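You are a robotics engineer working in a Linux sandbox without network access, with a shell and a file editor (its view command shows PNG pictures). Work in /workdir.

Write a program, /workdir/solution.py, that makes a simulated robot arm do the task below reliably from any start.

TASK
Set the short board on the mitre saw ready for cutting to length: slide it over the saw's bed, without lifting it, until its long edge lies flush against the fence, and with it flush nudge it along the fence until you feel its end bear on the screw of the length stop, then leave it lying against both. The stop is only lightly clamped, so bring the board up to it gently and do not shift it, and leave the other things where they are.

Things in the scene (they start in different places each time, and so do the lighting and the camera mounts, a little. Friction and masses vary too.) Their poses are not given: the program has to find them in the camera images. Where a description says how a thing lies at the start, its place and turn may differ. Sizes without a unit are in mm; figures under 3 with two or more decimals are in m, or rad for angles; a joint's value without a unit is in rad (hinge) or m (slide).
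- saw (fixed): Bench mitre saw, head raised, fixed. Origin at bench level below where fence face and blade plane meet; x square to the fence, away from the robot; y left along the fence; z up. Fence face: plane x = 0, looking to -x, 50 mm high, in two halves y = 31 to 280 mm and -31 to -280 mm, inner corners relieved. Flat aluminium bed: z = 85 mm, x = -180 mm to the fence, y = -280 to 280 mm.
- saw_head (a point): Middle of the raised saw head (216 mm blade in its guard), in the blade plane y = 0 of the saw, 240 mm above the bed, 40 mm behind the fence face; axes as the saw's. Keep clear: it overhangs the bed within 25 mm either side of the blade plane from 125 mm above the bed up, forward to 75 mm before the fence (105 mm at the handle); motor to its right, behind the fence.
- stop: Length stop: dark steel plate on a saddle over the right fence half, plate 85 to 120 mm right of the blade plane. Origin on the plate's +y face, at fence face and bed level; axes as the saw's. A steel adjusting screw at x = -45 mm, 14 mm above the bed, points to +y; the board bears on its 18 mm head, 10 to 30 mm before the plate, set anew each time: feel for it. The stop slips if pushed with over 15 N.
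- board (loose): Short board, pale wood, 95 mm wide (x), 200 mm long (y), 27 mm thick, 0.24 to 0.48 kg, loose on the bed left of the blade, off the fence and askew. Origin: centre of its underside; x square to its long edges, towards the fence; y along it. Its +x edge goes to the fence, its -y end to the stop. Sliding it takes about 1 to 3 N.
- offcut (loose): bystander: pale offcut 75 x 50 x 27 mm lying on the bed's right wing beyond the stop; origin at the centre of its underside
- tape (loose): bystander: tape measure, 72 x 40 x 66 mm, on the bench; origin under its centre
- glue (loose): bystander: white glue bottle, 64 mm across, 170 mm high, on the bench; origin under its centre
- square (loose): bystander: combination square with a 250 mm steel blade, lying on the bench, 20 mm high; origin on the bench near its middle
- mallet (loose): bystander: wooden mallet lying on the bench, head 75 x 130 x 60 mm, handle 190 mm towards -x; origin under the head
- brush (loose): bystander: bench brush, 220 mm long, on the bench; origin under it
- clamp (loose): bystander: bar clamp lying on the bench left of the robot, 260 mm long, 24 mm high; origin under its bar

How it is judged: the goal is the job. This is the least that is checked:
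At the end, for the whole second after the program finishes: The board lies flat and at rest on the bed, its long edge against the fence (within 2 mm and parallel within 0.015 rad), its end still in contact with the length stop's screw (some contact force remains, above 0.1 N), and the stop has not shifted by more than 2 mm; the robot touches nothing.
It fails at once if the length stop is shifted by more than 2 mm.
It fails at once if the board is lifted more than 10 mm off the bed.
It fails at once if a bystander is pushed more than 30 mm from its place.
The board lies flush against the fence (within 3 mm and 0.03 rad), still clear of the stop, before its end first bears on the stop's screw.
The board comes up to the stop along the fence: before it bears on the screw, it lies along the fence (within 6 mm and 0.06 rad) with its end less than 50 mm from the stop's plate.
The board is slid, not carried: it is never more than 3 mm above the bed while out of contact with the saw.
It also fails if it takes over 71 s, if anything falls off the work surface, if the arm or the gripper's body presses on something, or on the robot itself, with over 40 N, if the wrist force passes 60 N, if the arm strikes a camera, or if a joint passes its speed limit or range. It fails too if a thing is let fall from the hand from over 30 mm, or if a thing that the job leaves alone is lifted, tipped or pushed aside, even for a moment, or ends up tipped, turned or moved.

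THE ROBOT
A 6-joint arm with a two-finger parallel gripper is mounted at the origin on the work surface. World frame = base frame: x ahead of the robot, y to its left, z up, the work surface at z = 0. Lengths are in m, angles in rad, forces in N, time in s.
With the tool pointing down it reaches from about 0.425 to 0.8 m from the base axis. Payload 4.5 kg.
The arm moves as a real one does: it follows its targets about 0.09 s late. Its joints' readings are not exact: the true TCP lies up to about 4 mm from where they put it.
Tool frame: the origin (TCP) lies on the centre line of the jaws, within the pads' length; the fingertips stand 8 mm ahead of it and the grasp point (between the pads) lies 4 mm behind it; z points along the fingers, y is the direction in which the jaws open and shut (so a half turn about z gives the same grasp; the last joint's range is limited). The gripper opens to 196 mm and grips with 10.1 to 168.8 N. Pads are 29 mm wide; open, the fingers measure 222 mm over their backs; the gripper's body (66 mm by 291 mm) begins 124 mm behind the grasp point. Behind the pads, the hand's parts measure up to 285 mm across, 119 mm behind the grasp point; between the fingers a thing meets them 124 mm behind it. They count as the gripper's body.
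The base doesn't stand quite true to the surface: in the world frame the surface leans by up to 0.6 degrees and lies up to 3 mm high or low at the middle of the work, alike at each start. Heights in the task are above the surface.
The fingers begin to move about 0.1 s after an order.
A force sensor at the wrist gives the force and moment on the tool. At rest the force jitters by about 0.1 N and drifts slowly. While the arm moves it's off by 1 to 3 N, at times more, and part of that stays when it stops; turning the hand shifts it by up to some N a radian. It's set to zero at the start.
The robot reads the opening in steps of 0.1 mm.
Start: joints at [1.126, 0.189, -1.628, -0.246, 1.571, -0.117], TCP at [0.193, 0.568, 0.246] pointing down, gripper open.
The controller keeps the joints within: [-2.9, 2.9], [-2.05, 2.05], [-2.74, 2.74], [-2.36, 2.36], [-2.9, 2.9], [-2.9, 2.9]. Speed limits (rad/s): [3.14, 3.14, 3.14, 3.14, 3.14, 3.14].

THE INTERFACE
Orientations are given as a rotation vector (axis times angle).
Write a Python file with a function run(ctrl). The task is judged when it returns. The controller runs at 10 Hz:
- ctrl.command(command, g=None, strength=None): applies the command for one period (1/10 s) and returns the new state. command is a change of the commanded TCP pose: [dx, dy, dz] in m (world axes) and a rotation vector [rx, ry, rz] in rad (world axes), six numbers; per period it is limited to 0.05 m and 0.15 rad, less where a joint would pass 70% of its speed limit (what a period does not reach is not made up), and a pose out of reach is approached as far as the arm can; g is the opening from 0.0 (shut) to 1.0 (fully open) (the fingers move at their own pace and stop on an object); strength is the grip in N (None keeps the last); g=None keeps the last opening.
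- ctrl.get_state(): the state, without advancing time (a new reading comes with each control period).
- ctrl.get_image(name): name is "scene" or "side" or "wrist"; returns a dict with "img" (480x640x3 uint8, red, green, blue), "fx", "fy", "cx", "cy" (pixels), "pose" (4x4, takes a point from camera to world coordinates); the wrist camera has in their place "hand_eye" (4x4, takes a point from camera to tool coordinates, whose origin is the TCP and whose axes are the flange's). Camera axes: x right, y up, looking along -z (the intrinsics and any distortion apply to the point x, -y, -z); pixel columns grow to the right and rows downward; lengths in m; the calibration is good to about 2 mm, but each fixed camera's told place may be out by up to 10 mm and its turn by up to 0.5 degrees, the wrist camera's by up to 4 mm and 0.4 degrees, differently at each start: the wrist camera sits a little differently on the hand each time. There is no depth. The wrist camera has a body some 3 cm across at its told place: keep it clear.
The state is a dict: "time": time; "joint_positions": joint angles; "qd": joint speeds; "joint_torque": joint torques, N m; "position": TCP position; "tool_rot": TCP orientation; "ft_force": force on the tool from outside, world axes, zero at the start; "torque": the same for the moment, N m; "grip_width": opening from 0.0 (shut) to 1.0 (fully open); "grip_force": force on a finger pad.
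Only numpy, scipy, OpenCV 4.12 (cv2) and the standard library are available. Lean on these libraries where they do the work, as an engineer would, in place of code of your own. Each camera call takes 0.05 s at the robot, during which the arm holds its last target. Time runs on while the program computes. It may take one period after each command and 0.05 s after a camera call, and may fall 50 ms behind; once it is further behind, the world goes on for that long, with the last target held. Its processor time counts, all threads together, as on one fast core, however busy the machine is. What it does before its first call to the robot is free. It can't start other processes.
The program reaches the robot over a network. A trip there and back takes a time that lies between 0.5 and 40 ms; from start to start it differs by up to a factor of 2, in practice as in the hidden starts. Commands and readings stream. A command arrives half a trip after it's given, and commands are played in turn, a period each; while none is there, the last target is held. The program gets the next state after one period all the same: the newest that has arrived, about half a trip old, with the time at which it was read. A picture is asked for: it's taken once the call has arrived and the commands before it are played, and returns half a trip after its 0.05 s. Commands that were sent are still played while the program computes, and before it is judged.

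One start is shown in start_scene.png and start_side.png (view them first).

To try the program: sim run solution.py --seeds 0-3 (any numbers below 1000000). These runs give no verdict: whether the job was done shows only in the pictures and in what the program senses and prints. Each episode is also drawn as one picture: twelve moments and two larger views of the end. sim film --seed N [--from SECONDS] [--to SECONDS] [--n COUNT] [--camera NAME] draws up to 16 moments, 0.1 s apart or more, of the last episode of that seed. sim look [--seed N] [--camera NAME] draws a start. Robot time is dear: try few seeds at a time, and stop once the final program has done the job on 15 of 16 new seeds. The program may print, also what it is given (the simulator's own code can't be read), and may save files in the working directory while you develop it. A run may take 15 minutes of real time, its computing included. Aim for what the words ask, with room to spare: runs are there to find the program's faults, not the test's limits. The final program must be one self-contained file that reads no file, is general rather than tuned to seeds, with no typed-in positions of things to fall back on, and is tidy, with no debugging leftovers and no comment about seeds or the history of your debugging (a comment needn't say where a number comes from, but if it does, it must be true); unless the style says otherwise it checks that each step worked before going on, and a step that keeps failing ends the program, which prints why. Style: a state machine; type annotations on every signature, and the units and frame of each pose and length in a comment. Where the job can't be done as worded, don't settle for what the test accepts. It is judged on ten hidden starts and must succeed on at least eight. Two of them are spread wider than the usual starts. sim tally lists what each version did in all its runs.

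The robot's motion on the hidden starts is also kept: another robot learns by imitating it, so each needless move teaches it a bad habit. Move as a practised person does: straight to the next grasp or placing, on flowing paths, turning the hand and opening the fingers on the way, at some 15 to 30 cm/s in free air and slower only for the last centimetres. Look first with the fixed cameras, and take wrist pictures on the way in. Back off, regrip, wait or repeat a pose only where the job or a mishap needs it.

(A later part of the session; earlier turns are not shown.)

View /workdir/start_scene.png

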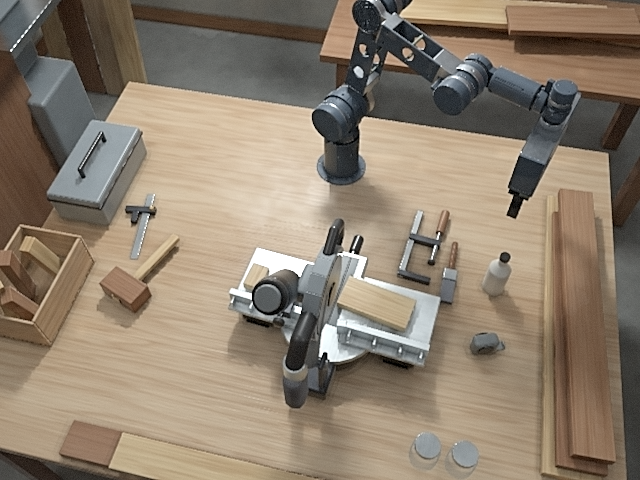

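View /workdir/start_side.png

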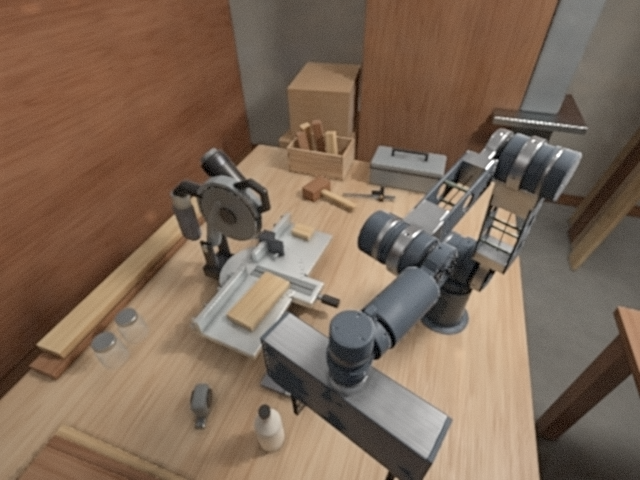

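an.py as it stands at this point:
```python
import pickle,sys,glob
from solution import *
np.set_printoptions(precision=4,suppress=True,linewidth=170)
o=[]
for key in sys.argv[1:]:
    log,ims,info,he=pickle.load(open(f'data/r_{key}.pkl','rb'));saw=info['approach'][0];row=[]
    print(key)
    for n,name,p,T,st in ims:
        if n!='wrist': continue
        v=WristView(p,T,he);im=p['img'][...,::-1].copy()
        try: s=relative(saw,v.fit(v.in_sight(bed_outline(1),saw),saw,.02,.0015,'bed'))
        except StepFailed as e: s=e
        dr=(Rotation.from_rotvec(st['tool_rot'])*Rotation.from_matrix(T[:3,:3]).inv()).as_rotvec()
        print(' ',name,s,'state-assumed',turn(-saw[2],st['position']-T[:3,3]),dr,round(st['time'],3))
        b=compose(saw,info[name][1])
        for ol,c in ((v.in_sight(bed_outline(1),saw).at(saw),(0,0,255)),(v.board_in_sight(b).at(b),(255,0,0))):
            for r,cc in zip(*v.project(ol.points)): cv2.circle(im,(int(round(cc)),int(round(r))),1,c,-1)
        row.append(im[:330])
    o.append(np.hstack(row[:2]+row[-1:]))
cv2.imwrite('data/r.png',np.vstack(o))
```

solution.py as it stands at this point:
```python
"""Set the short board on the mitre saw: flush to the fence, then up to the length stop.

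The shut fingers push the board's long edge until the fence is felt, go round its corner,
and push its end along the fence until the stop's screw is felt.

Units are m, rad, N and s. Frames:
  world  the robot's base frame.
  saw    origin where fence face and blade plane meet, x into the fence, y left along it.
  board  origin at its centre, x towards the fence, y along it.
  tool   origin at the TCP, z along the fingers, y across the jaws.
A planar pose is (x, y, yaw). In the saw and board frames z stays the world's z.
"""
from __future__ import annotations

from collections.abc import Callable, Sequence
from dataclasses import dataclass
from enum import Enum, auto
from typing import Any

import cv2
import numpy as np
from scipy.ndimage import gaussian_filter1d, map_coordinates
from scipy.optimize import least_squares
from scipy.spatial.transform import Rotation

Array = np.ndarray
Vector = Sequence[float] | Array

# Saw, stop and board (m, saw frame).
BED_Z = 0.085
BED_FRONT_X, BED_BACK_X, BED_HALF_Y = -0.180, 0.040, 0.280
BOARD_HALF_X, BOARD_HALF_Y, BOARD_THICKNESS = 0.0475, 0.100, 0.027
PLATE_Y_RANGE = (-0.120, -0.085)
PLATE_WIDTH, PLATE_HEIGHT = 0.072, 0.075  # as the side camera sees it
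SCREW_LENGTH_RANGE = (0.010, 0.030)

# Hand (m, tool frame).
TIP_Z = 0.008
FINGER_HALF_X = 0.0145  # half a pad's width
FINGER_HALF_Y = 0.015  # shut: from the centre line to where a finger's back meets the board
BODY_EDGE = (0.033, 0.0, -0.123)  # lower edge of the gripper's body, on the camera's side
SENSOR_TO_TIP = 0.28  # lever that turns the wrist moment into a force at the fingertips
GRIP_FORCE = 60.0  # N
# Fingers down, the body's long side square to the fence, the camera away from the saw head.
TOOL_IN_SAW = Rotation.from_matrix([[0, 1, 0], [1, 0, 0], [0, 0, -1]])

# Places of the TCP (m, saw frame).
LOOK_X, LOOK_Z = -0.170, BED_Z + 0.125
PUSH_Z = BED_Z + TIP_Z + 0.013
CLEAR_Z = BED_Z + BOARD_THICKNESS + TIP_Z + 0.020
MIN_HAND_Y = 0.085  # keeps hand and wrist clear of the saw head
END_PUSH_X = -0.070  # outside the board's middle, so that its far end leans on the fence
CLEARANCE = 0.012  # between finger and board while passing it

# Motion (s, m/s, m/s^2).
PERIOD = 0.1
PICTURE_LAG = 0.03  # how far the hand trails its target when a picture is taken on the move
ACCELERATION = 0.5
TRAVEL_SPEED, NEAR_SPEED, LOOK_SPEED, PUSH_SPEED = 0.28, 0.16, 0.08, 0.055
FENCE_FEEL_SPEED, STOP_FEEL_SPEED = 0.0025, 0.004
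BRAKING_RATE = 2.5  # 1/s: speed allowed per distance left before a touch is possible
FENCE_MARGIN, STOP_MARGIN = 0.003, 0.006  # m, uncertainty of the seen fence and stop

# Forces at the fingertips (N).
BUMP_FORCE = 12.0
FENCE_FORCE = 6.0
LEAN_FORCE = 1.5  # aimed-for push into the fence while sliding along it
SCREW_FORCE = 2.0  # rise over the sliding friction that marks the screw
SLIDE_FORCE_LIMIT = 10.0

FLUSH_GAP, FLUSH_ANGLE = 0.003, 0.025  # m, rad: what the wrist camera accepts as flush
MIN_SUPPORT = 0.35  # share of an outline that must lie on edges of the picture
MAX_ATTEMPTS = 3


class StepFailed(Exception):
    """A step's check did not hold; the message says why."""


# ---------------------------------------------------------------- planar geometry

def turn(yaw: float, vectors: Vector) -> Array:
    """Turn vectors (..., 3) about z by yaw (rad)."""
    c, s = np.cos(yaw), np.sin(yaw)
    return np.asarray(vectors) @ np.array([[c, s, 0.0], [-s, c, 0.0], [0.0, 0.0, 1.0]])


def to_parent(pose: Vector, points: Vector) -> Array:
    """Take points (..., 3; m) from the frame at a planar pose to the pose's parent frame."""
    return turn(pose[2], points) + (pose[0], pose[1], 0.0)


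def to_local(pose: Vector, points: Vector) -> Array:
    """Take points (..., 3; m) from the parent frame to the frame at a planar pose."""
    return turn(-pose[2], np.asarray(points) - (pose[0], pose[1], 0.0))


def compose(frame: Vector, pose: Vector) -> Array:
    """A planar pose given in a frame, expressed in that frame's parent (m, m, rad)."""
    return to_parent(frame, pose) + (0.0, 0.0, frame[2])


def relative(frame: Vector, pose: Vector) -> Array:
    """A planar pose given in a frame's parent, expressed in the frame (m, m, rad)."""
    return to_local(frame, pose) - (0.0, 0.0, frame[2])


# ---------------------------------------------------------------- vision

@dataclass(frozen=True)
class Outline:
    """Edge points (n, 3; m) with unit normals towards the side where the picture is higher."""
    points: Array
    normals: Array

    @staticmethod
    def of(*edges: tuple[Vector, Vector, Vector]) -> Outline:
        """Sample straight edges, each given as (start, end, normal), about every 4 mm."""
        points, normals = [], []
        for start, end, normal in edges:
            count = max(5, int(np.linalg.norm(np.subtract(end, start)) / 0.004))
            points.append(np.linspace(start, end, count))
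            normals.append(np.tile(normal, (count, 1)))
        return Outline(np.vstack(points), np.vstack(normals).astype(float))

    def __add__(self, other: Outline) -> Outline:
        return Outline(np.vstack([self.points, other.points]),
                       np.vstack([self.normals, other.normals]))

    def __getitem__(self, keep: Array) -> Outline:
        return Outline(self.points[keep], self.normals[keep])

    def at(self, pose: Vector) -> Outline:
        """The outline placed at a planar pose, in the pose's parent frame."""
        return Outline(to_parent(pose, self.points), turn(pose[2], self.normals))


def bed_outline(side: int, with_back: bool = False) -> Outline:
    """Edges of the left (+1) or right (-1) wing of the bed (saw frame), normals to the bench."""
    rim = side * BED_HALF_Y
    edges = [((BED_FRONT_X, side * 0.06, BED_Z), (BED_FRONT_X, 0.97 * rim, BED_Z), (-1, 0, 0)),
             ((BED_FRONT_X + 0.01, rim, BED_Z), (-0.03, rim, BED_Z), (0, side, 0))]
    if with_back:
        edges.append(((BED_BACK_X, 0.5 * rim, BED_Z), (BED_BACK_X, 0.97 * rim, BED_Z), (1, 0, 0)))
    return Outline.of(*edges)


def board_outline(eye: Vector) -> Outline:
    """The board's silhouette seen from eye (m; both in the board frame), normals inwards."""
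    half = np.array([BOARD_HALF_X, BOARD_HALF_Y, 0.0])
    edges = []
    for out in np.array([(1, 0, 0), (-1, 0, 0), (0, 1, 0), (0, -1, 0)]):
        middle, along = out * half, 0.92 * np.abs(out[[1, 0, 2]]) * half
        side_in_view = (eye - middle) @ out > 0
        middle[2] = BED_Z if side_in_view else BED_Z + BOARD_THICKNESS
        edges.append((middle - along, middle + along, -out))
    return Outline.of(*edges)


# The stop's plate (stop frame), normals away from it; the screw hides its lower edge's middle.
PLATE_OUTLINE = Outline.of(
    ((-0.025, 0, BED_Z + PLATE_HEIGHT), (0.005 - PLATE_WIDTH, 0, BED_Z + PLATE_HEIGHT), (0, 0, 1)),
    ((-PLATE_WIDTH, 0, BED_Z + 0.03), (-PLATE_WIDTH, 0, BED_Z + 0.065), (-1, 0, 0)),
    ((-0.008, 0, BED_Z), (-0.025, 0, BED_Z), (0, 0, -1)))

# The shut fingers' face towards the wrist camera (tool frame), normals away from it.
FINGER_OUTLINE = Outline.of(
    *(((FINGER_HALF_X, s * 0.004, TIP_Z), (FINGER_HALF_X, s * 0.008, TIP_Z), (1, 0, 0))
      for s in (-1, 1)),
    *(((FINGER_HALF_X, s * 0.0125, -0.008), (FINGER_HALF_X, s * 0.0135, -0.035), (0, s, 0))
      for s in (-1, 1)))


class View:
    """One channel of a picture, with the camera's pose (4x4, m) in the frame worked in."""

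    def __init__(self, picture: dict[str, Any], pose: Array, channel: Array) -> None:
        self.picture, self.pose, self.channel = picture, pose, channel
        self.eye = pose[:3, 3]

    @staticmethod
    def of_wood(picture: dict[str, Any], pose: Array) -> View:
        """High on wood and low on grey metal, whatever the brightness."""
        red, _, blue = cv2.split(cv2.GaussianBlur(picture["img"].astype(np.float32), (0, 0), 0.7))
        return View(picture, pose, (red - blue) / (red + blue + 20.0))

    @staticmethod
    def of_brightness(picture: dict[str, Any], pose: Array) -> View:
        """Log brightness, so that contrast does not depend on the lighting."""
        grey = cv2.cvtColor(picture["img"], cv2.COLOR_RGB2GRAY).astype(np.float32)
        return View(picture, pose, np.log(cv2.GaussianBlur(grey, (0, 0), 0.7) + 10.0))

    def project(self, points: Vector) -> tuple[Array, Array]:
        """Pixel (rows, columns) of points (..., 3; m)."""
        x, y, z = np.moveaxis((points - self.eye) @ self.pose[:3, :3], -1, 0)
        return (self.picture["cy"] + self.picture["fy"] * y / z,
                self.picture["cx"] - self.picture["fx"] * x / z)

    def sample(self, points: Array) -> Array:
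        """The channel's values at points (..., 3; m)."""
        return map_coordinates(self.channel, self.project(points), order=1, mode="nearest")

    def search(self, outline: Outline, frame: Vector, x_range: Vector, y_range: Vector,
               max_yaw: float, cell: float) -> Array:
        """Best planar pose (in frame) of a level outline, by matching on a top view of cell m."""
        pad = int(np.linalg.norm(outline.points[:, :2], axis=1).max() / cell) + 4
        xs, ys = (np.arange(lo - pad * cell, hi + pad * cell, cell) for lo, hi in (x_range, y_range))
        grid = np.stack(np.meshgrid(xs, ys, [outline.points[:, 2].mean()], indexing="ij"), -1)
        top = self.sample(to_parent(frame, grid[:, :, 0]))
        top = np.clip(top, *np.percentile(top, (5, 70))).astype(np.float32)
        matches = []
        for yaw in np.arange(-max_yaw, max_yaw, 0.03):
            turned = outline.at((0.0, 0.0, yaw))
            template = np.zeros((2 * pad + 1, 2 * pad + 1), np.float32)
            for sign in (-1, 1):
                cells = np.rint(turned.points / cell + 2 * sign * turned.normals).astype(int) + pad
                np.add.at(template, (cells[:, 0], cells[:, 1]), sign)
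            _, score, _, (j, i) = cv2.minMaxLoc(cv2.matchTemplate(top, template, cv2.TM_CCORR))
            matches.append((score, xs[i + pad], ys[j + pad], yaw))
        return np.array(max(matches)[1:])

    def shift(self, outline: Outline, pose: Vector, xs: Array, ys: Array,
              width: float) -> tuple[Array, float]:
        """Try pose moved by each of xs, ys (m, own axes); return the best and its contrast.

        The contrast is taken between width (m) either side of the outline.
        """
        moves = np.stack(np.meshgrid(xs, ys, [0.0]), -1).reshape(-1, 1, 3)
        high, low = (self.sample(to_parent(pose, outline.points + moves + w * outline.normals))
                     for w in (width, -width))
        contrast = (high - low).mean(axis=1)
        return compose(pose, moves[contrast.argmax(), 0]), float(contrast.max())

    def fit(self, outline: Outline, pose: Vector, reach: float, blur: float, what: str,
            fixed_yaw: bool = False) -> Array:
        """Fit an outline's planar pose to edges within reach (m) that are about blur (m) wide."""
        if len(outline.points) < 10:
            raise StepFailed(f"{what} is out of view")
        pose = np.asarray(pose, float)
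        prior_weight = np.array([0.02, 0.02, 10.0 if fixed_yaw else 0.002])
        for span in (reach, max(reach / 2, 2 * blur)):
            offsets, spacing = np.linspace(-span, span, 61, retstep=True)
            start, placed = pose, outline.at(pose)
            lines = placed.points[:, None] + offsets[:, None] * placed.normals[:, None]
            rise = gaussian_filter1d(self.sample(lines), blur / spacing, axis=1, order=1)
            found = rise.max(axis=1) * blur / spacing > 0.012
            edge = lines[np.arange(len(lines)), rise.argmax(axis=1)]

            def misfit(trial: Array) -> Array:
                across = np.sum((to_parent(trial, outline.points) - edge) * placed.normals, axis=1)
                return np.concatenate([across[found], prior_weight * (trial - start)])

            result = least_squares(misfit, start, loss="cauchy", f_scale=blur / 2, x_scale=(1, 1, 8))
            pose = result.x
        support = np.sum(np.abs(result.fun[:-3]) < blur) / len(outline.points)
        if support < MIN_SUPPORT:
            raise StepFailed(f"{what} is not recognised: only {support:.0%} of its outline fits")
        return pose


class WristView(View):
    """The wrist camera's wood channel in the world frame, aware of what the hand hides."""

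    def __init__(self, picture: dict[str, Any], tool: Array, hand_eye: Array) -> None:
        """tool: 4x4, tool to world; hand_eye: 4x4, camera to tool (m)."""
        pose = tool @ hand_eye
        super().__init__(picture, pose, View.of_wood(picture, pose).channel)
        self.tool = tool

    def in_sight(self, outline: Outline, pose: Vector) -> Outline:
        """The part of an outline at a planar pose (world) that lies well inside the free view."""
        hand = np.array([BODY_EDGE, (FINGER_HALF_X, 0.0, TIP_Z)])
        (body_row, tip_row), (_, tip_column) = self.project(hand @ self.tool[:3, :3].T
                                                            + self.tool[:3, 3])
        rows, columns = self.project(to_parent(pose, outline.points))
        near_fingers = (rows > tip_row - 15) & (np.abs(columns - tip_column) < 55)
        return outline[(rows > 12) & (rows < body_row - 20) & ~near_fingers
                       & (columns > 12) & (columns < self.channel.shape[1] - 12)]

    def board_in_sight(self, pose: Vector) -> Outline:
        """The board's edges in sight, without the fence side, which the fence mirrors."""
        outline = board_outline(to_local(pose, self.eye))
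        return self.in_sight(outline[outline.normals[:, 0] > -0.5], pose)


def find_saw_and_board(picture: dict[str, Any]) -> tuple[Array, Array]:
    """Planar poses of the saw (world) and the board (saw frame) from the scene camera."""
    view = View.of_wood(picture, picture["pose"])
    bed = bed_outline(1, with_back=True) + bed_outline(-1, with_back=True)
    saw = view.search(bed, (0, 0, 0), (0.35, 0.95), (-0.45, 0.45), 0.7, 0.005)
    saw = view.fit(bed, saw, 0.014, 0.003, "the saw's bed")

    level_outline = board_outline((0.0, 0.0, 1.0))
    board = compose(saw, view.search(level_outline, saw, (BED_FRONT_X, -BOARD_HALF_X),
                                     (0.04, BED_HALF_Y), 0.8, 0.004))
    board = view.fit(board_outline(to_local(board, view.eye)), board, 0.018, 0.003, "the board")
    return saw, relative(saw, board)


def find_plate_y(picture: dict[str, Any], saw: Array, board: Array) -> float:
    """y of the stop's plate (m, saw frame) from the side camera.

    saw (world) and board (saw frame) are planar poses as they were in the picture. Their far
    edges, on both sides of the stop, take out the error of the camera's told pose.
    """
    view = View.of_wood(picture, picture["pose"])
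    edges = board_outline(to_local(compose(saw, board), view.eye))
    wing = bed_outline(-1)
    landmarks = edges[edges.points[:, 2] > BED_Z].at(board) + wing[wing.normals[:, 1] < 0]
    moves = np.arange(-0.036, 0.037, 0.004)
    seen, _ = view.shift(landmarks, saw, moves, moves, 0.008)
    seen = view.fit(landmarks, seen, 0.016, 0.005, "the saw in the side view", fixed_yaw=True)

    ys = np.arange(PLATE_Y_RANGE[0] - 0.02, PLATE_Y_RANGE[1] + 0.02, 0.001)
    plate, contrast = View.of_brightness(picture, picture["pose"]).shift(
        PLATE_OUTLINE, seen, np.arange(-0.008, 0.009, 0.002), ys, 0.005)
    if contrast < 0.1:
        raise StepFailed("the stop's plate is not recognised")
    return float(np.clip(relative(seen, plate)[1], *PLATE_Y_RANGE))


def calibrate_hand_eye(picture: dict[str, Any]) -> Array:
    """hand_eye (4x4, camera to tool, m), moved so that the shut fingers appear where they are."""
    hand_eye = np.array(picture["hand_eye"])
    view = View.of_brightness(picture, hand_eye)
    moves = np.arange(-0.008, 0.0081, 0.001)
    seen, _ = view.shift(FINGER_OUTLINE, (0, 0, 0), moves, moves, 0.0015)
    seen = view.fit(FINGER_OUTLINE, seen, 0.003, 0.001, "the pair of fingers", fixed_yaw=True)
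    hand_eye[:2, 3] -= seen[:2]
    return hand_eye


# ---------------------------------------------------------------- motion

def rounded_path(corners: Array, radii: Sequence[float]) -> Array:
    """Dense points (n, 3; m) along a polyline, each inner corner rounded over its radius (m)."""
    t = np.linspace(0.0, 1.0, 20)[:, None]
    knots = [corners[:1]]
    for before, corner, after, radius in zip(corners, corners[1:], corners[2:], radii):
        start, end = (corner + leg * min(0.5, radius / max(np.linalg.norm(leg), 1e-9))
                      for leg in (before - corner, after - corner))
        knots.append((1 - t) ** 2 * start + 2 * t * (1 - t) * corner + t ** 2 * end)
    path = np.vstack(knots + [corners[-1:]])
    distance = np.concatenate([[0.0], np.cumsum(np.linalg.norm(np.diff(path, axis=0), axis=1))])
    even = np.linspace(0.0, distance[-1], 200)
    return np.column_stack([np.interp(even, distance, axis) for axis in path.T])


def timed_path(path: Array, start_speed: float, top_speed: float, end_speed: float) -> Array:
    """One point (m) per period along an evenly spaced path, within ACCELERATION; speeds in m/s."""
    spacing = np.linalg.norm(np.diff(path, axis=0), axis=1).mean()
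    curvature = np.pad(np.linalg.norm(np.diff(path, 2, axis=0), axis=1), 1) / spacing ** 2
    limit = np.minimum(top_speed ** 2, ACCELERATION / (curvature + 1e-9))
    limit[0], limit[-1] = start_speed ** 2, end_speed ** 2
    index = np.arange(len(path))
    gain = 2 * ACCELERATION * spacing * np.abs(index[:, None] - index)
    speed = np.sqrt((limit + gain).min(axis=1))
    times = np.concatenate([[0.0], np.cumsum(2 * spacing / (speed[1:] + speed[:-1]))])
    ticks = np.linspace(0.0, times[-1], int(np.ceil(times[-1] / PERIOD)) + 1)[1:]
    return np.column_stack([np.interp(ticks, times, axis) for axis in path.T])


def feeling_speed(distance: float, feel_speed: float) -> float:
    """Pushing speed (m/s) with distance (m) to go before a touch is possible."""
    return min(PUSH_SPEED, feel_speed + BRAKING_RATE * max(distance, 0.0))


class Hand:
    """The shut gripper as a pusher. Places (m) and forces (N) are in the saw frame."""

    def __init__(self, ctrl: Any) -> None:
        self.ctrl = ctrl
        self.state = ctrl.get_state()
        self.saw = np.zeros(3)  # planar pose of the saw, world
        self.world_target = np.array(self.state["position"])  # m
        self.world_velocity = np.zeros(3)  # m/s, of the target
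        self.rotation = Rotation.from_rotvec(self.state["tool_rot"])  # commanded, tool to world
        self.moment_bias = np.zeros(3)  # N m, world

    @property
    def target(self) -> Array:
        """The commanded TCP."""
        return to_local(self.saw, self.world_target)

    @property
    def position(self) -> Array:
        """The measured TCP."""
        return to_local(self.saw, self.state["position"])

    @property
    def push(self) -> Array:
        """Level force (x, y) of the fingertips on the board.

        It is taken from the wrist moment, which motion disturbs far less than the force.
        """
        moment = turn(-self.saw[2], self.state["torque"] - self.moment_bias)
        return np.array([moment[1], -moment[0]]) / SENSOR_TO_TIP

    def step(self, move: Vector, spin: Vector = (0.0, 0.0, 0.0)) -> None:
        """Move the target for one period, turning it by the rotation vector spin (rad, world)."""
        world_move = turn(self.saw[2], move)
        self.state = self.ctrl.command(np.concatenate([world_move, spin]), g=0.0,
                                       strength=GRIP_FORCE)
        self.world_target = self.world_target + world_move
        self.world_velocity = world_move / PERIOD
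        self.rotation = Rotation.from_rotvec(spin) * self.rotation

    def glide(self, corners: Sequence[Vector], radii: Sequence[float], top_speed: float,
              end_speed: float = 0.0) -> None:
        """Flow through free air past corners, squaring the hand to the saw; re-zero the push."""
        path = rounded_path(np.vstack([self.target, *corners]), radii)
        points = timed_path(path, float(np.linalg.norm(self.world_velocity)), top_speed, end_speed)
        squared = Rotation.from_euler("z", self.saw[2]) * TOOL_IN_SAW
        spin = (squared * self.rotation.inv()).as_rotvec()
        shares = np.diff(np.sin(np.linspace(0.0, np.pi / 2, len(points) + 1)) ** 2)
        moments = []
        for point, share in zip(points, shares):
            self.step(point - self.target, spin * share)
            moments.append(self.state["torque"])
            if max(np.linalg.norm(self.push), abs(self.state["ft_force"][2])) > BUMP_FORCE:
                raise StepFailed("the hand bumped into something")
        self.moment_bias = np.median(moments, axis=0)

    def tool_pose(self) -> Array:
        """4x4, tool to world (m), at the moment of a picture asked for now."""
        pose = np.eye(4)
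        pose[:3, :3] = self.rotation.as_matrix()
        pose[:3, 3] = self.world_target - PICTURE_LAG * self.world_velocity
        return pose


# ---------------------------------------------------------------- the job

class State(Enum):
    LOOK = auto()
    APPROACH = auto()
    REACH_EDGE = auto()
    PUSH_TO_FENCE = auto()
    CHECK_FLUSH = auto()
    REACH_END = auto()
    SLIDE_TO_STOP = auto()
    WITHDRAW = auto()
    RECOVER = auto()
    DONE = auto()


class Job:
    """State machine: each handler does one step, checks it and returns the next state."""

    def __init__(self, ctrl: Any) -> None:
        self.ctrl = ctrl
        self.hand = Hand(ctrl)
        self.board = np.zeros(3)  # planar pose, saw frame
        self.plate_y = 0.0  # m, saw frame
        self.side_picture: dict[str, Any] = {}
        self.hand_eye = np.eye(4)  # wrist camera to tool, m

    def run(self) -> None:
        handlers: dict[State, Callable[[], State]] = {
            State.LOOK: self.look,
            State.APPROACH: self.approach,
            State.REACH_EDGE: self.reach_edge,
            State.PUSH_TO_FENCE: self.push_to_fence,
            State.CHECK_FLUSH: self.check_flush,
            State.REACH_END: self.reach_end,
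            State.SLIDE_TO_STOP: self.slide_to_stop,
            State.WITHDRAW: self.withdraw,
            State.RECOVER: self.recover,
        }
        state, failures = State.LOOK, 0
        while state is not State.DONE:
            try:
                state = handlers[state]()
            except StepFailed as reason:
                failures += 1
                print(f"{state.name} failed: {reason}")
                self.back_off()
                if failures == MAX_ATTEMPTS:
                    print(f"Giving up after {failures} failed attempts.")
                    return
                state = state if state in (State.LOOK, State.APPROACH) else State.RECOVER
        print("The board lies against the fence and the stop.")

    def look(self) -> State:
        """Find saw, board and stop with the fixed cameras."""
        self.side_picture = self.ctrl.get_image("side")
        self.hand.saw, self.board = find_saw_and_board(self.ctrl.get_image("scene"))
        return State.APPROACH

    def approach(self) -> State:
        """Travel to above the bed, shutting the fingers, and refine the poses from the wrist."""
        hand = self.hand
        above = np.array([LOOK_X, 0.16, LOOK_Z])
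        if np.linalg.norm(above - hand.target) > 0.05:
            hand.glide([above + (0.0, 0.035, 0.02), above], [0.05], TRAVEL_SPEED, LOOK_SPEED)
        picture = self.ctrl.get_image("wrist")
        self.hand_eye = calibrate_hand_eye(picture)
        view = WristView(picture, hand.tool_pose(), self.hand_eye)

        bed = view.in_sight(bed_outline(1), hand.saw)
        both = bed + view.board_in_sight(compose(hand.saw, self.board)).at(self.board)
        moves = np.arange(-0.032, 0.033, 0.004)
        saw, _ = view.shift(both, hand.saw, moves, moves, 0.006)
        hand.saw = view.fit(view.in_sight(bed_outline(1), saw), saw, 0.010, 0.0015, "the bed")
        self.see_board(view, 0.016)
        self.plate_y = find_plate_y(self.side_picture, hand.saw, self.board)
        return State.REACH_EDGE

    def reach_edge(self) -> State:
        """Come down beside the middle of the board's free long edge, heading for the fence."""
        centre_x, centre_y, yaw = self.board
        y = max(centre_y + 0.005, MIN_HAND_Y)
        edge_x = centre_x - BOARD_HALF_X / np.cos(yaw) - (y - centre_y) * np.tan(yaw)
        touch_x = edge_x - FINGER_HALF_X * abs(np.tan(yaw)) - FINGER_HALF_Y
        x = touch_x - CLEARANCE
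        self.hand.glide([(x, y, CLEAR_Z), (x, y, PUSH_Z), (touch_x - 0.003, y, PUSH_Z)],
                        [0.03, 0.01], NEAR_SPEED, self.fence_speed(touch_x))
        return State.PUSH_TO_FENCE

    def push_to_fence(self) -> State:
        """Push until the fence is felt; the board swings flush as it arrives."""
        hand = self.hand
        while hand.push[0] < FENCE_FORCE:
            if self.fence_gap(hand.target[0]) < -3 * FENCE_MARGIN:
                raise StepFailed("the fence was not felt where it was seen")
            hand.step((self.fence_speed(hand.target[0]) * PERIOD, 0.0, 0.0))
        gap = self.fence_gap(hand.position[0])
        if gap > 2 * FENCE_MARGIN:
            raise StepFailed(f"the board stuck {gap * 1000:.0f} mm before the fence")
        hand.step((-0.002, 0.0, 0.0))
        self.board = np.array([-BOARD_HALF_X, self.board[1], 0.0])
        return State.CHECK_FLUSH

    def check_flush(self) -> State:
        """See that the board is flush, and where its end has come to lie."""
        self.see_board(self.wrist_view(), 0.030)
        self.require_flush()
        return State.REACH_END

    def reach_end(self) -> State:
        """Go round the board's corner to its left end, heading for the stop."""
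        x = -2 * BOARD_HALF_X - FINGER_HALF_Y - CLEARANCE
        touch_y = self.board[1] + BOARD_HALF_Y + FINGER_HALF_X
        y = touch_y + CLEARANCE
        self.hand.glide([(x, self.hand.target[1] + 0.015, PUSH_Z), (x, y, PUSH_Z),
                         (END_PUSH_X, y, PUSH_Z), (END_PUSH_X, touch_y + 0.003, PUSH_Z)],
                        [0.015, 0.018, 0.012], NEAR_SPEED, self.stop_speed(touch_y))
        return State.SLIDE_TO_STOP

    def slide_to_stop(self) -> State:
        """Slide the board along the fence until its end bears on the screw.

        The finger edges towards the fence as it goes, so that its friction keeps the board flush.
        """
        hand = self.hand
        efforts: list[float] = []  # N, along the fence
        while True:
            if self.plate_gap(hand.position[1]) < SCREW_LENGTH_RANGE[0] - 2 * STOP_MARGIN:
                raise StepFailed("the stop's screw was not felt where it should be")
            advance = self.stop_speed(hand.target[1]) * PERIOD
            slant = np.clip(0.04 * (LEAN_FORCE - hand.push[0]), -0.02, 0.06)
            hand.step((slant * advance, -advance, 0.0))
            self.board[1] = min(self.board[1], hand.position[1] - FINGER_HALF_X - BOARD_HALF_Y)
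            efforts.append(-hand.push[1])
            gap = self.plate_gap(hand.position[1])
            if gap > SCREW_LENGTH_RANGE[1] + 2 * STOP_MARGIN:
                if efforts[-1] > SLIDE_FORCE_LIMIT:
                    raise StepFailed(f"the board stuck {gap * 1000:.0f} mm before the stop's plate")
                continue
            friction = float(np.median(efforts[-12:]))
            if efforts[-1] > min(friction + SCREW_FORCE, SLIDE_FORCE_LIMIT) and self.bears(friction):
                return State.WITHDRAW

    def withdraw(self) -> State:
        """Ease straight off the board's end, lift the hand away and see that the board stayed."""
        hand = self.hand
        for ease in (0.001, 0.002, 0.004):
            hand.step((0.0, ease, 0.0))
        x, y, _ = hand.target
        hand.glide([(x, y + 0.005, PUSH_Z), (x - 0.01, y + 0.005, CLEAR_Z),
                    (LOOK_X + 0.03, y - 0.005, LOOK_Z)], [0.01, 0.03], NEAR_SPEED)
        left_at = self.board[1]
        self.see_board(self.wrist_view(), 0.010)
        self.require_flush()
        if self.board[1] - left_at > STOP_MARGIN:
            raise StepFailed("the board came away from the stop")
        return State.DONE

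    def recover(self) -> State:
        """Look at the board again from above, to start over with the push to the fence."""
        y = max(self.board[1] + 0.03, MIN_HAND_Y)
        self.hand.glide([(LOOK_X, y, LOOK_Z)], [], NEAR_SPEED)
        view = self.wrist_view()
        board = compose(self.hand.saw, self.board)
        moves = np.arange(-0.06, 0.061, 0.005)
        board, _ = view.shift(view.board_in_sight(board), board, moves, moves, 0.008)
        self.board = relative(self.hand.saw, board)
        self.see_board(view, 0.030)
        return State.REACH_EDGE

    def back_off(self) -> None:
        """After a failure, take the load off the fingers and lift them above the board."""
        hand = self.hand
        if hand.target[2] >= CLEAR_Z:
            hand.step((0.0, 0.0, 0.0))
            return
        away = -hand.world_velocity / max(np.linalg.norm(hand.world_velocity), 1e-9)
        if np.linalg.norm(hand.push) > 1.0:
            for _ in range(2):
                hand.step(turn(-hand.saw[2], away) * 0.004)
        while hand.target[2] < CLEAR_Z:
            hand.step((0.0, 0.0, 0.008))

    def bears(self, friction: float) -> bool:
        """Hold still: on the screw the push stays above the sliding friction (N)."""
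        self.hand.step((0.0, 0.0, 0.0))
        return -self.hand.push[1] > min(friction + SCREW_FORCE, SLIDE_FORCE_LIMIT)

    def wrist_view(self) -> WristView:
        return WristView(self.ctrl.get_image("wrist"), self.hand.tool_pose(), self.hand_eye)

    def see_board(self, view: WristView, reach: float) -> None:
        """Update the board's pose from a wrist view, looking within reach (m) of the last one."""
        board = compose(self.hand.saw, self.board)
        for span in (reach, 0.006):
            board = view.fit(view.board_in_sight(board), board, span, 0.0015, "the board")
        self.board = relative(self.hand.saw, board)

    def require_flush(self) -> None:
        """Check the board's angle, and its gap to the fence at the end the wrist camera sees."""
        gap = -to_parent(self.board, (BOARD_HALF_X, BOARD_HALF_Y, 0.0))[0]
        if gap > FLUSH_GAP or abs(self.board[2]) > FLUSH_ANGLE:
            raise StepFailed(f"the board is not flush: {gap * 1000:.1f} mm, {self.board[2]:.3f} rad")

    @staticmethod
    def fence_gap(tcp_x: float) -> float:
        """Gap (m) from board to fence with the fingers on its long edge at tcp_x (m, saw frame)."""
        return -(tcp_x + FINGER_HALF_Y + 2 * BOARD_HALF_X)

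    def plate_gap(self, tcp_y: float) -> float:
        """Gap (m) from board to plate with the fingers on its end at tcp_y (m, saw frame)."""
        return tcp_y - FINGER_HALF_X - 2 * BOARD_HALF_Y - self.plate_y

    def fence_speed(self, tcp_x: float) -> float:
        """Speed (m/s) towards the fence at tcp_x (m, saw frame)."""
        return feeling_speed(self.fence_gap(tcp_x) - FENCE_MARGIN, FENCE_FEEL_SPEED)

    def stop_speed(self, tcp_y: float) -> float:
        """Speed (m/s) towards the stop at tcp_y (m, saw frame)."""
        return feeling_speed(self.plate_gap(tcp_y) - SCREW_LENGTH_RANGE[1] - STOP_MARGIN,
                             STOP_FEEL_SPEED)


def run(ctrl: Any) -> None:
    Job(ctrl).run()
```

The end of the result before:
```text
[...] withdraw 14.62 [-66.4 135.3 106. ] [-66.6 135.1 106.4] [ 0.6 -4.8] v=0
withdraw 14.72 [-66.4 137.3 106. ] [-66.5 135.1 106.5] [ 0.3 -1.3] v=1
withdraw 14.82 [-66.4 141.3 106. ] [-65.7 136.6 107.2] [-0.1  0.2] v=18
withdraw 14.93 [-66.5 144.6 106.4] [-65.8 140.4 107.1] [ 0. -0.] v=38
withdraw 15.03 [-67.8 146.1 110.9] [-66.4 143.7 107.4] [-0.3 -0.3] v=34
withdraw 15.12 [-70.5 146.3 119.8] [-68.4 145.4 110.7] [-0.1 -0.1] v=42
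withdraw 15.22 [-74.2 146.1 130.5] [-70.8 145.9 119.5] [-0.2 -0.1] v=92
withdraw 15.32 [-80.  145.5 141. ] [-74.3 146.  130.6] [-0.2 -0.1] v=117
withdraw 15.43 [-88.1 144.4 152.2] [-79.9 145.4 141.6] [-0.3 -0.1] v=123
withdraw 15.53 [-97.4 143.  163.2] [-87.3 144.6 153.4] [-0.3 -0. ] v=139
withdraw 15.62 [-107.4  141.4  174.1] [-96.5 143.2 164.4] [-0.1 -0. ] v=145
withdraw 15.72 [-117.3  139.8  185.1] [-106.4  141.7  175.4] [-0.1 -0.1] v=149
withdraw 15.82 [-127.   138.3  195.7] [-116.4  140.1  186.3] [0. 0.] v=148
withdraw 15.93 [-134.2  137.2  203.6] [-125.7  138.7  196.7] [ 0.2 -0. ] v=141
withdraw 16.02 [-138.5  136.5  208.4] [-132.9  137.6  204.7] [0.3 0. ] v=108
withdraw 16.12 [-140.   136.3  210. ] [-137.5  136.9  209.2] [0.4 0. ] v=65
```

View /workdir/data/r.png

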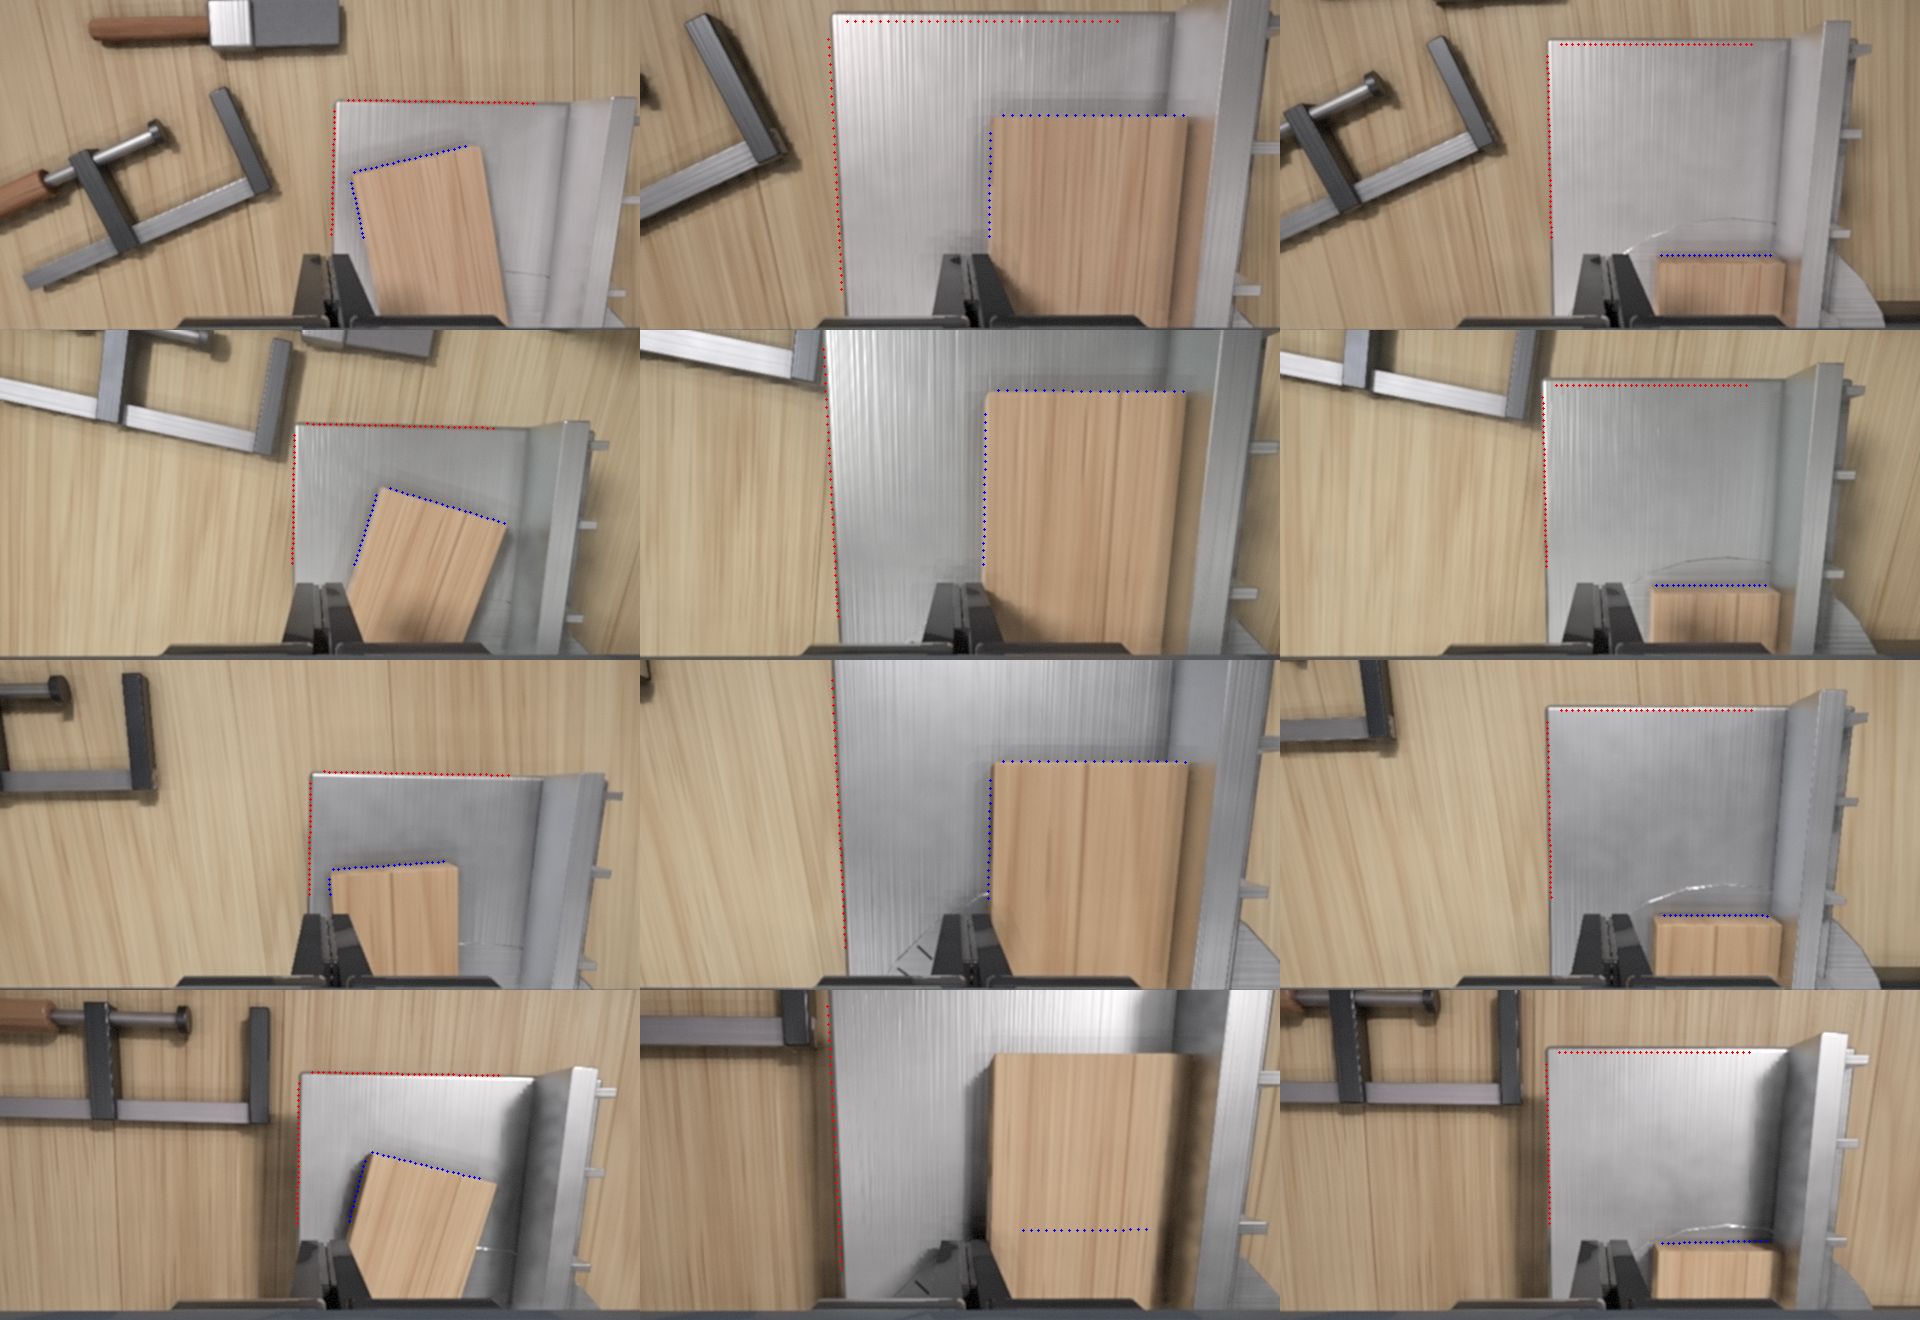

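```bash
cd /workdir; cat > ed.py <<'E'
s=open('solution.py').read()
def rep(a,b):
    global s
    assert s.count(a)==1,a
    s=s.replace(a,b)
rep("from collections.abc import","from collections import deque\nfrom collections.abc import")
rep("FINGER_HALF_Y = 0.015 ","FINGER_HALF_Y = 0.0135 ")
rep("PICTURE_LAG = 0.03 ","PICTURE_LAG = 0.07 ")
rep("0.0025, 0.004\n","0.0025, 0.006\n")
rep("LOOK_X, LOOK_Z = -0.170, BED_Z + 0.125","LOOK_X, LOOK_Y, LOOK_Z = -0.170, 0.155, BED_Z + 0.125")
rep("[LOOK_X, 0.16, LOOK_Z]","[LOOK_X, LOOK_Y, LOOK_Z]")
rep("BUMP_FORCE = 12.0\n","BUMP_FORCE = 12.0\nTOUCH_FORCE = 0.4\nMAX_FRICTION = 3.0  # the most that sliding the board takes\n")
rep("FLUSH_GAP, FLUSH_ANGLE = 0.003, 0.025  # m, rad: what the wrist camera accepts as flush",
    "FLUSH_GAP, FLUSH_ANGLE = 0.004, 0.025  # m, rad: flush, as far as the wrist camera can tell")
rep('''    def board_in_sight(self, pose: Vector) -> Outline:
        """The board's edges in sight, without the fence side, which the fence mirrors."""
        outline = board_outline(to_local(pose, self.eye))
        return self.in_sight(outline[outline.normals[:, 0] > -0.5], pose)
''','''    def board_in_sight(self, saw: Vector, board: Vector) -> Outline:
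        """The board's edges in sight, but for those by the fence, which mirrors them.

        saw (world) and board (saw frame) are planar poses.
        """
        pose = compose(saw, board)
        outline = board_outline(to_local(pose, self.eye))
        return self.in_sight(outline[to_parent(board, outline.points)[:, 0] < -0.010], pose)
''')
rep("view.board_in_sight(compose(hand.saw, self.board)).at(self.board)\n        moves = np.arange(-0.032, 0.033, 0.004)",
    "view.board_in_sight(hand.saw, self.board).at(self.board)\n        moves = np.arange(-0.040, 0.041, 0.004)")
rep('''self.ctrl.get_image("scene"))
''','''self.ctrl.get_image("scene"))
        self.plate_y = find_plate_y(self.side_picture, self.hand.saw, self.board)
''')
rep('''        y = max(centre_y + 0.005, MIN_HAND_Y)
''','''        y = max(centre_y - BOARD_HALF_X * np.sin(yaw) / 2 + 0.008, MIN_HAND_Y)
''')
rep('''        self.board = np.array([-BOARD_HALF_X, self.board[1], 0.0])
''','''        # The board has swung about the finger, which keeps its place on the edge.
        _, centre_y, yaw = self.board
        edge_middle_y = centre_y - BOARD_HALF_X * np.sin(yaw)
        along_edge = (hand.target[1] - edge_middle_y) / np.cos(yaw)
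        self.board = np.array([-BOARD_HALF_X, hand.target[1] - along_edge, 0.0])
''')
rep("self.see_board(self.wrist_view(), 0.030)\n        self.require_flush()","self.see_board(self.wrist_view(), 0.025)\n        self.require_flush()")
rep("efforts: list[float] = []  # N, along the fence","efforts = deque([MAX_FRICTION] * 11, maxlen=11)  # N, recent pushes along the fence")
rep('''            efforts.append(-hand.push[1])
''','''            effort = -hand.push[1]
            if effort > TOUCH_FORCE:
                efforts.append(effort)
''')
rep("if efforts[-1] > SLIDE_FORCE_LIMIT:","if effort > SLIDE_FORCE_LIMIT:")
rep('''            friction = float(np.median(efforts[-12:]))
            if efforts[-1] > min(friction + SCREW_FORCE, SLIDE_FORCE_LIMIT) and self.bears(friction):
                return State.WITHDRAW
''','''            bearing = min(np.median(efforts) + SCREW_FORCE, SLIDE_FORCE_LIMIT)
            if effort > bearing:
                hand.step((0.0, 0.0, 0.0))  # unlike a snag, the screw still resists at rest
                if -hand.push[1] > bearing:
                    return State.WITHDRAW
''')
a=s.index("    def bears(");b=s.index("    def wrist_view(")
s=s[:a]+s[b:]
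rep('''        hand.glide([(x, y + 0.005, PUSH_Z), (x - 0.01, y + 0.005, CLEAR_Z),
                    (LOOK_X + 0.03, y - 0.005, LOOK_Z)], [0.01, 0.03], NEAR_SPEED)
        left_at = self.board[1]
        self.see_board(self.wrist_view(), 0.010)
''','''        hand.glide([(x, y + 0.004, PUSH_Z), (x, y + 0.004, CLEAR_Z),
                    (-BOARD_HALF_X, y - 0.007, LOOK_Z)], [0.01, 0.03], NEAR_SPEED)
        left_at = self.board[1]
        self.see_board(self.wrist_view(), 0.010, fixed_yaw=True)  # too little shows to tell the yaw
''')
rep('''        board = compose(self.hand.saw, self.board)
        moves = np.arange(-0.06, 0.061, 0.005)
        board, _ = view.shift(view.board_in_sight(board), board, moves, moves, 0.008)
        self.board = relative(self.hand.saw, board)
''','''        saw, moves = self.hand.saw, np.arange(-0.06, 0.061, 0.005)
        board, _ = view.shift(view.board_in_sight(saw, self.board), compose(saw, self.board),
                              moves, moves, 0.008)
        self.board = relative(saw, board)
''')
rep('''reach: float) -> None:
        """Update''','''reach: float, fixed_yaw: bool = False) -> None:
        """Update''')
rep('''        board = compose(self.hand.saw, self.board)
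        for span in (reach, 0.006):
            board = view.fit(view.board_in_sight(board), board, span, 0.0015, "the board")
        self.board = relative(self.hand.saw, board)
''','''        saw = self.hand.saw
        for span in (reach, 0.006):
            board = view.fit(view.board_in_sight(saw, self.board), compose(saw, self.board),
                             span, 0.0015, "the board", fixed_yaw)
            self.board = relative(saw, board)
''')
rep("rows < body_row - 20","rows < body_row - 12")
rep("tip_column) < 55","tip_column) < 48")
open('solution.py','w').write(s)
E
python3 ed.py; sed -i 's/v.board_in_sight(b)/v.board_in_sight(saw,info[name][1])/' an.py
sed -i "s/^    print('saved/    EXTRA(j,r)\n    print('saved/" wrap.txt; echo "def EXTRA(j,r): pass" >> wrap.txt
cat > insp.txt <<'E'
def EXTRA(j,r):
    global TOOL_IN_SAW
    r.name='insp';h=j.hand
    h.glide([(-.205,.17,.28)],[],.25)
    TOOL_IN_SAW=Rotation.from_matrix([[1,0,0],[0,-1,0],[0,0,-1]])
    sp=((Rotation.from_euler('z',h.saw[2])*TOOL_IN_SAW)*h.rotation.inv()).as_rotvec()
    for i in range(16): h.step((0,0,0),sp/16)
    h.glide([(-.205,.06,.28)],[],.2)
    for i in range(3): h.step((0,0,0))
    r.get_image('wrist')
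E
cat solution.py wrap.txt insp.txt > dev.py; sim run dev.py --seeds 6-9 | grep -v drawn
```

```text
seed 6: ran (38.75 s, 0.18 s of it while the program computed)
  peaks (forces smoothed over 0.04 s; joint_speed as a share of its limit): {'wrist_N': 18.66, 'joint_speed': 0.31}
  printed:
    look t=0.0  saw [ 0.5743  0.0243 -0.0255] board [-0.0983  0.1177 -0.2251] plate -0.12 he 
    approach t=2.4  saw [ 0.564   0.0193 -0.0409] board [-0.0952  0.122  -0.2191] plate -0.115 he [ 0.0014 -0.0013]
    push_to_fence t=6.9  gap mm -0.7 push [ 1.   1.   1.   5.8 10.9 12.3]
    check_flush t=6.9  [-0.0459  0.1318 -0.0099]
    slide_to_stop t=14.3  screw mm 18.8 board y 0.0038 phi 0.18 along [0.7 0.8 0.8 0.8 0.8 3.8 5.4] lean [0.8 0.7 0.8 0.8 0.8 0.5 0.6]
    WITHDRAW failed: the board is out of view
    recover t=17.1  [-0.0489  0.003  -0.0072]
    push_to_fence t=20.5  gap mm -0.7 push [-0.1 -0.   0.4  2.3  8.1  9.6]
    check_flush t=20.5  [-0.0475  0.0046 -0.0011]
    slide_to_stop t=22.9  screw mm 18.7 board y 0.0038 phi 0.18 along [-0.  -0.  -0.  -0.   3.   5.3  6.7] lean [-0.1 -0.1 -0.1 -0.1  0.2  0.6  0.8]
    WITHDRAW failed: the board is out of view
    recover t=25.7  [-0.049   0.003  -0.0063]
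    push_to_fence t=29.1  gap mm -0.7 push [0.  0.1 0.6 1.5 6.8 8.5]
    check_flush t=29.1  [-0.0475  0.0046 -0.0002]
    slide_to_stop t=31.6  screw mm 18.7 board y 0.0038 phi 0.18 along [-0.  -0.  -0.  -0.1  3.3  5.6  6.9] lean [-0.1 -0.1 -0.2 -0.1  0.2  0.6  0.9]
    WITHDRAW failed: the board is out of view
    Giving up after 3 failed attempts.
    saved 0.5743
seed 7: ran (36.38 s, 0.14 s of it while the program computed)
  peaks (forces smoothed over 0.04 s; joint_speed as a share of its limit): {'wrist_N': 14.05, 'joint_speed': 0.31}
  printed:
    look t=0.0  saw [ 0.6562  0.0826 -0.0815] board [-0.1138  0.1426 -0.0101] plate -0.093 he 
    approach t=2.5  saw [ 0.6652  0.0698 -0.0874] board [-0.1114  0.1431 -0.0217] plate -0.091 he [0.0005 0.001 ]
    push_to_fence t=6.8  gap mm 0.5 push [ 0.6  0.9  1.   4.8  8.8 10.2]
    check_flush t=6.8  [-0.048   0.145   0.0045]
    slide_to_stop t=12.8  screw mm 25.3 board y 0.0344 phi 0.33 along [0.6 0.6 0.6 0.6 0.6 3.3 4.6] lean [0.5 0.5 0.5 0.6 0.6 0.6 0.5]
    WITHDRAW failed: the board is out of view
    recover t=15.6  [-0.0488  0.0323 -0.0076]
    push_to_fence t=18.6  gap mm 0.2 push [ 0.   0.   0.1  3.9  8.4 10. ]
    check_flush t=18.6  [-0.0481  0.0334  0.0038]
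    slide_to_stop t=21.0  screw mm 25.1 board y 0.0334 phi 0.33 along [-0.   0.   0.   2.8  4.4  6.6  7.6] lean [-0.  -0.1 -0.   0.3  0.6  0.9  1.1]
    WITHDRAW failed: the board is out of view
    recover t=23.8  [-0.0488  0.0322 -0.0076]
    push_to_fence t=26.9  gap mm 0.2 push [ 0.  -0.   0.   3.6  8.1  9.7]
    check_flush t=26.9  [-0.0481  0.0334  0.0039]
    slide_to_stop t=29.3  screw mm 25.2 board y 0.0334 phi 0.33 along [-0.   0.   0.   2.6  4.4  6.6  7.6] lean [-0.1 -0.1 -0.1  0.3  0.6  0.9  1. ]
    WITHDRAW failed: the board is out of view
    Giving up after 3 failed attempts.
    saved 0.6562
seed 8: ran (36.93 s, 0.13 s of it while the program computed)
  peaks (forces smoothed over 0.04 s; joint_speed as a share of its limit): {'wrist_N': 17.77, 'joint_speed': 0.31}
  printed:
    look t=0.0  saw [0.6038 0.0223 0.0707] board [-0.1007  0.1219  0.0004] plate -0.114 he 
    approach t=2.5  saw [0.5881 0.0236 0.0724] board [-0.1029  0.1229 -0.0258] plate -0.113 he [0.0015 0.0012]
    push_to_fence t=6.2  gap mm 1.4 push [0.7 0.7 1.6 2.  7.1 9.6]
    check_flush t=6.2  [-0.0476  0.124  -0.0053]
    slide_to_stop t=13.7  screw mm 17.0 board y 0.0040 phi 0.05 along [0.8 0.8 0.8 0.8 1.4 4.  6. ] lean [1.  1.  0.9 1.  1.1 0.9 0.8]
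    WITHDRAW failed: the board is out of view
    recover t=16.4  [-0.051   0.0025 -0.0205]
    push_to_fence t=19.2  gap mm 1.2 push [ 0.   0.   0.5  4.1 10.1 12.6]
    check_flush t=19.2  [-0.0475  0.0043 -0.0191]
    slide_to_stop t=21.7  screw mm 16.9 board y 0.0040 phi 0.05 along [-0.1 -0.1 -0.1  1.6  3.9  6.3  7.6] lean [-0.1 -0.1 -0.1 -0.2  0.4  0.8  0.9]
    WITHDRAW failed: the board is out of view
    recover t=24.5  [-0.0511  0.0025 -0.0195]
    push_to_fence t=27.3  gap mm 1.2 push [ 0.1  0.1  0.7  3.5  9.6 12.1]
    check_flush t=27.3  [-0.0475  0.0042 -0.0186]
    slide_to_stop t=29.8  screw mm 17.0 board y 0.0040 phi 0.05 along [-0.1 -0.1 -0.1  2.1  4.4  6.7  7.8] lean [-0.2 -0.2 -0.1 -0.1  0.4  0.8  0.9]
    WITHDRAW failed: the board is out of view
    Giving up after 3 failed attempts.
    saved 0.6038
seed 9: ran (37.53 s, 0.18 s of it while the program computed)
  peaks (forces smoothed over 0.04 s; joint_speed as a share of its limit): {'wrist_N': 16.52, 'joint_speed': 0.31}
  printed:
    look t=0.0  saw [ 0.67   -0.0143  0.084 ] board [-0.0916  0.1448 -0.0276] plate -0.104 he 
    approach t=2.8  saw [ 0.6664 -0.0333  0.0619] board [-0.0941  0.1486 -0.0402] plate -0.101 he [-0.0008 -0.0018]
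    push_to_fence t=6.6  gap mm 0.9 push [ 0.9  1.   1.   5.4 10.3 10.7]
    check_flush t=6.6  [-0.0478  0.1503  0.0022]
    slide_to_stop t=13.5  screw mm 21.9 board y 0.0209 phi -0.02 along [0.7 0.7 0.7 0.6 0.7 4.  5.4] lean [0.7 0.7 0.8 0.8 0.7 1.1 1.4]
    WITHDRAW failed: the board is out of view
    recover t=16.3  [-0.0495  0.019  -0.0023]
    push_to_fence t=19.4  gap mm 0.1 push [-0.  -0.  -0.   3.7  9.1  9.5]
    check_flush t=19.4  [-0.0471  0.0209 -0.0012]
    slide_to_stop t=21.9  screw mm 21.8 board y 0.0208 phi -0.02 along [-0.1 -0.1 -0.1  2.7  4.9  7.   8. ] lean [-0.2 -0.1 -0.1  0.1  0.5  0.9  1.1]
    WITHDRAW failed: the board is out of view
    recover t=24.7  [-0.0493  0.0192  0.0028]
    push_to_fence t=27.9  gap mm 0.1 push [-0.1 -0.   0.4  2.3  7.8  8.3]
    check_flush t=27.9  [-0.0473  0.0209 -0.0023]
    slide_to_stop t=30.4  screw mm 21.8 board y 0.0208 phi -0.02 along [-0.2 -0.1 -0.2  2.4  4.8  6.9  7.9] lean [-0.1 -0.1 -0.1  0.1  0.5  0.9  1.1]
    WITHDRAW failed: the board is out of view
    Giving up after 3 failed attempts.
    saved 0.6700
4 run
```

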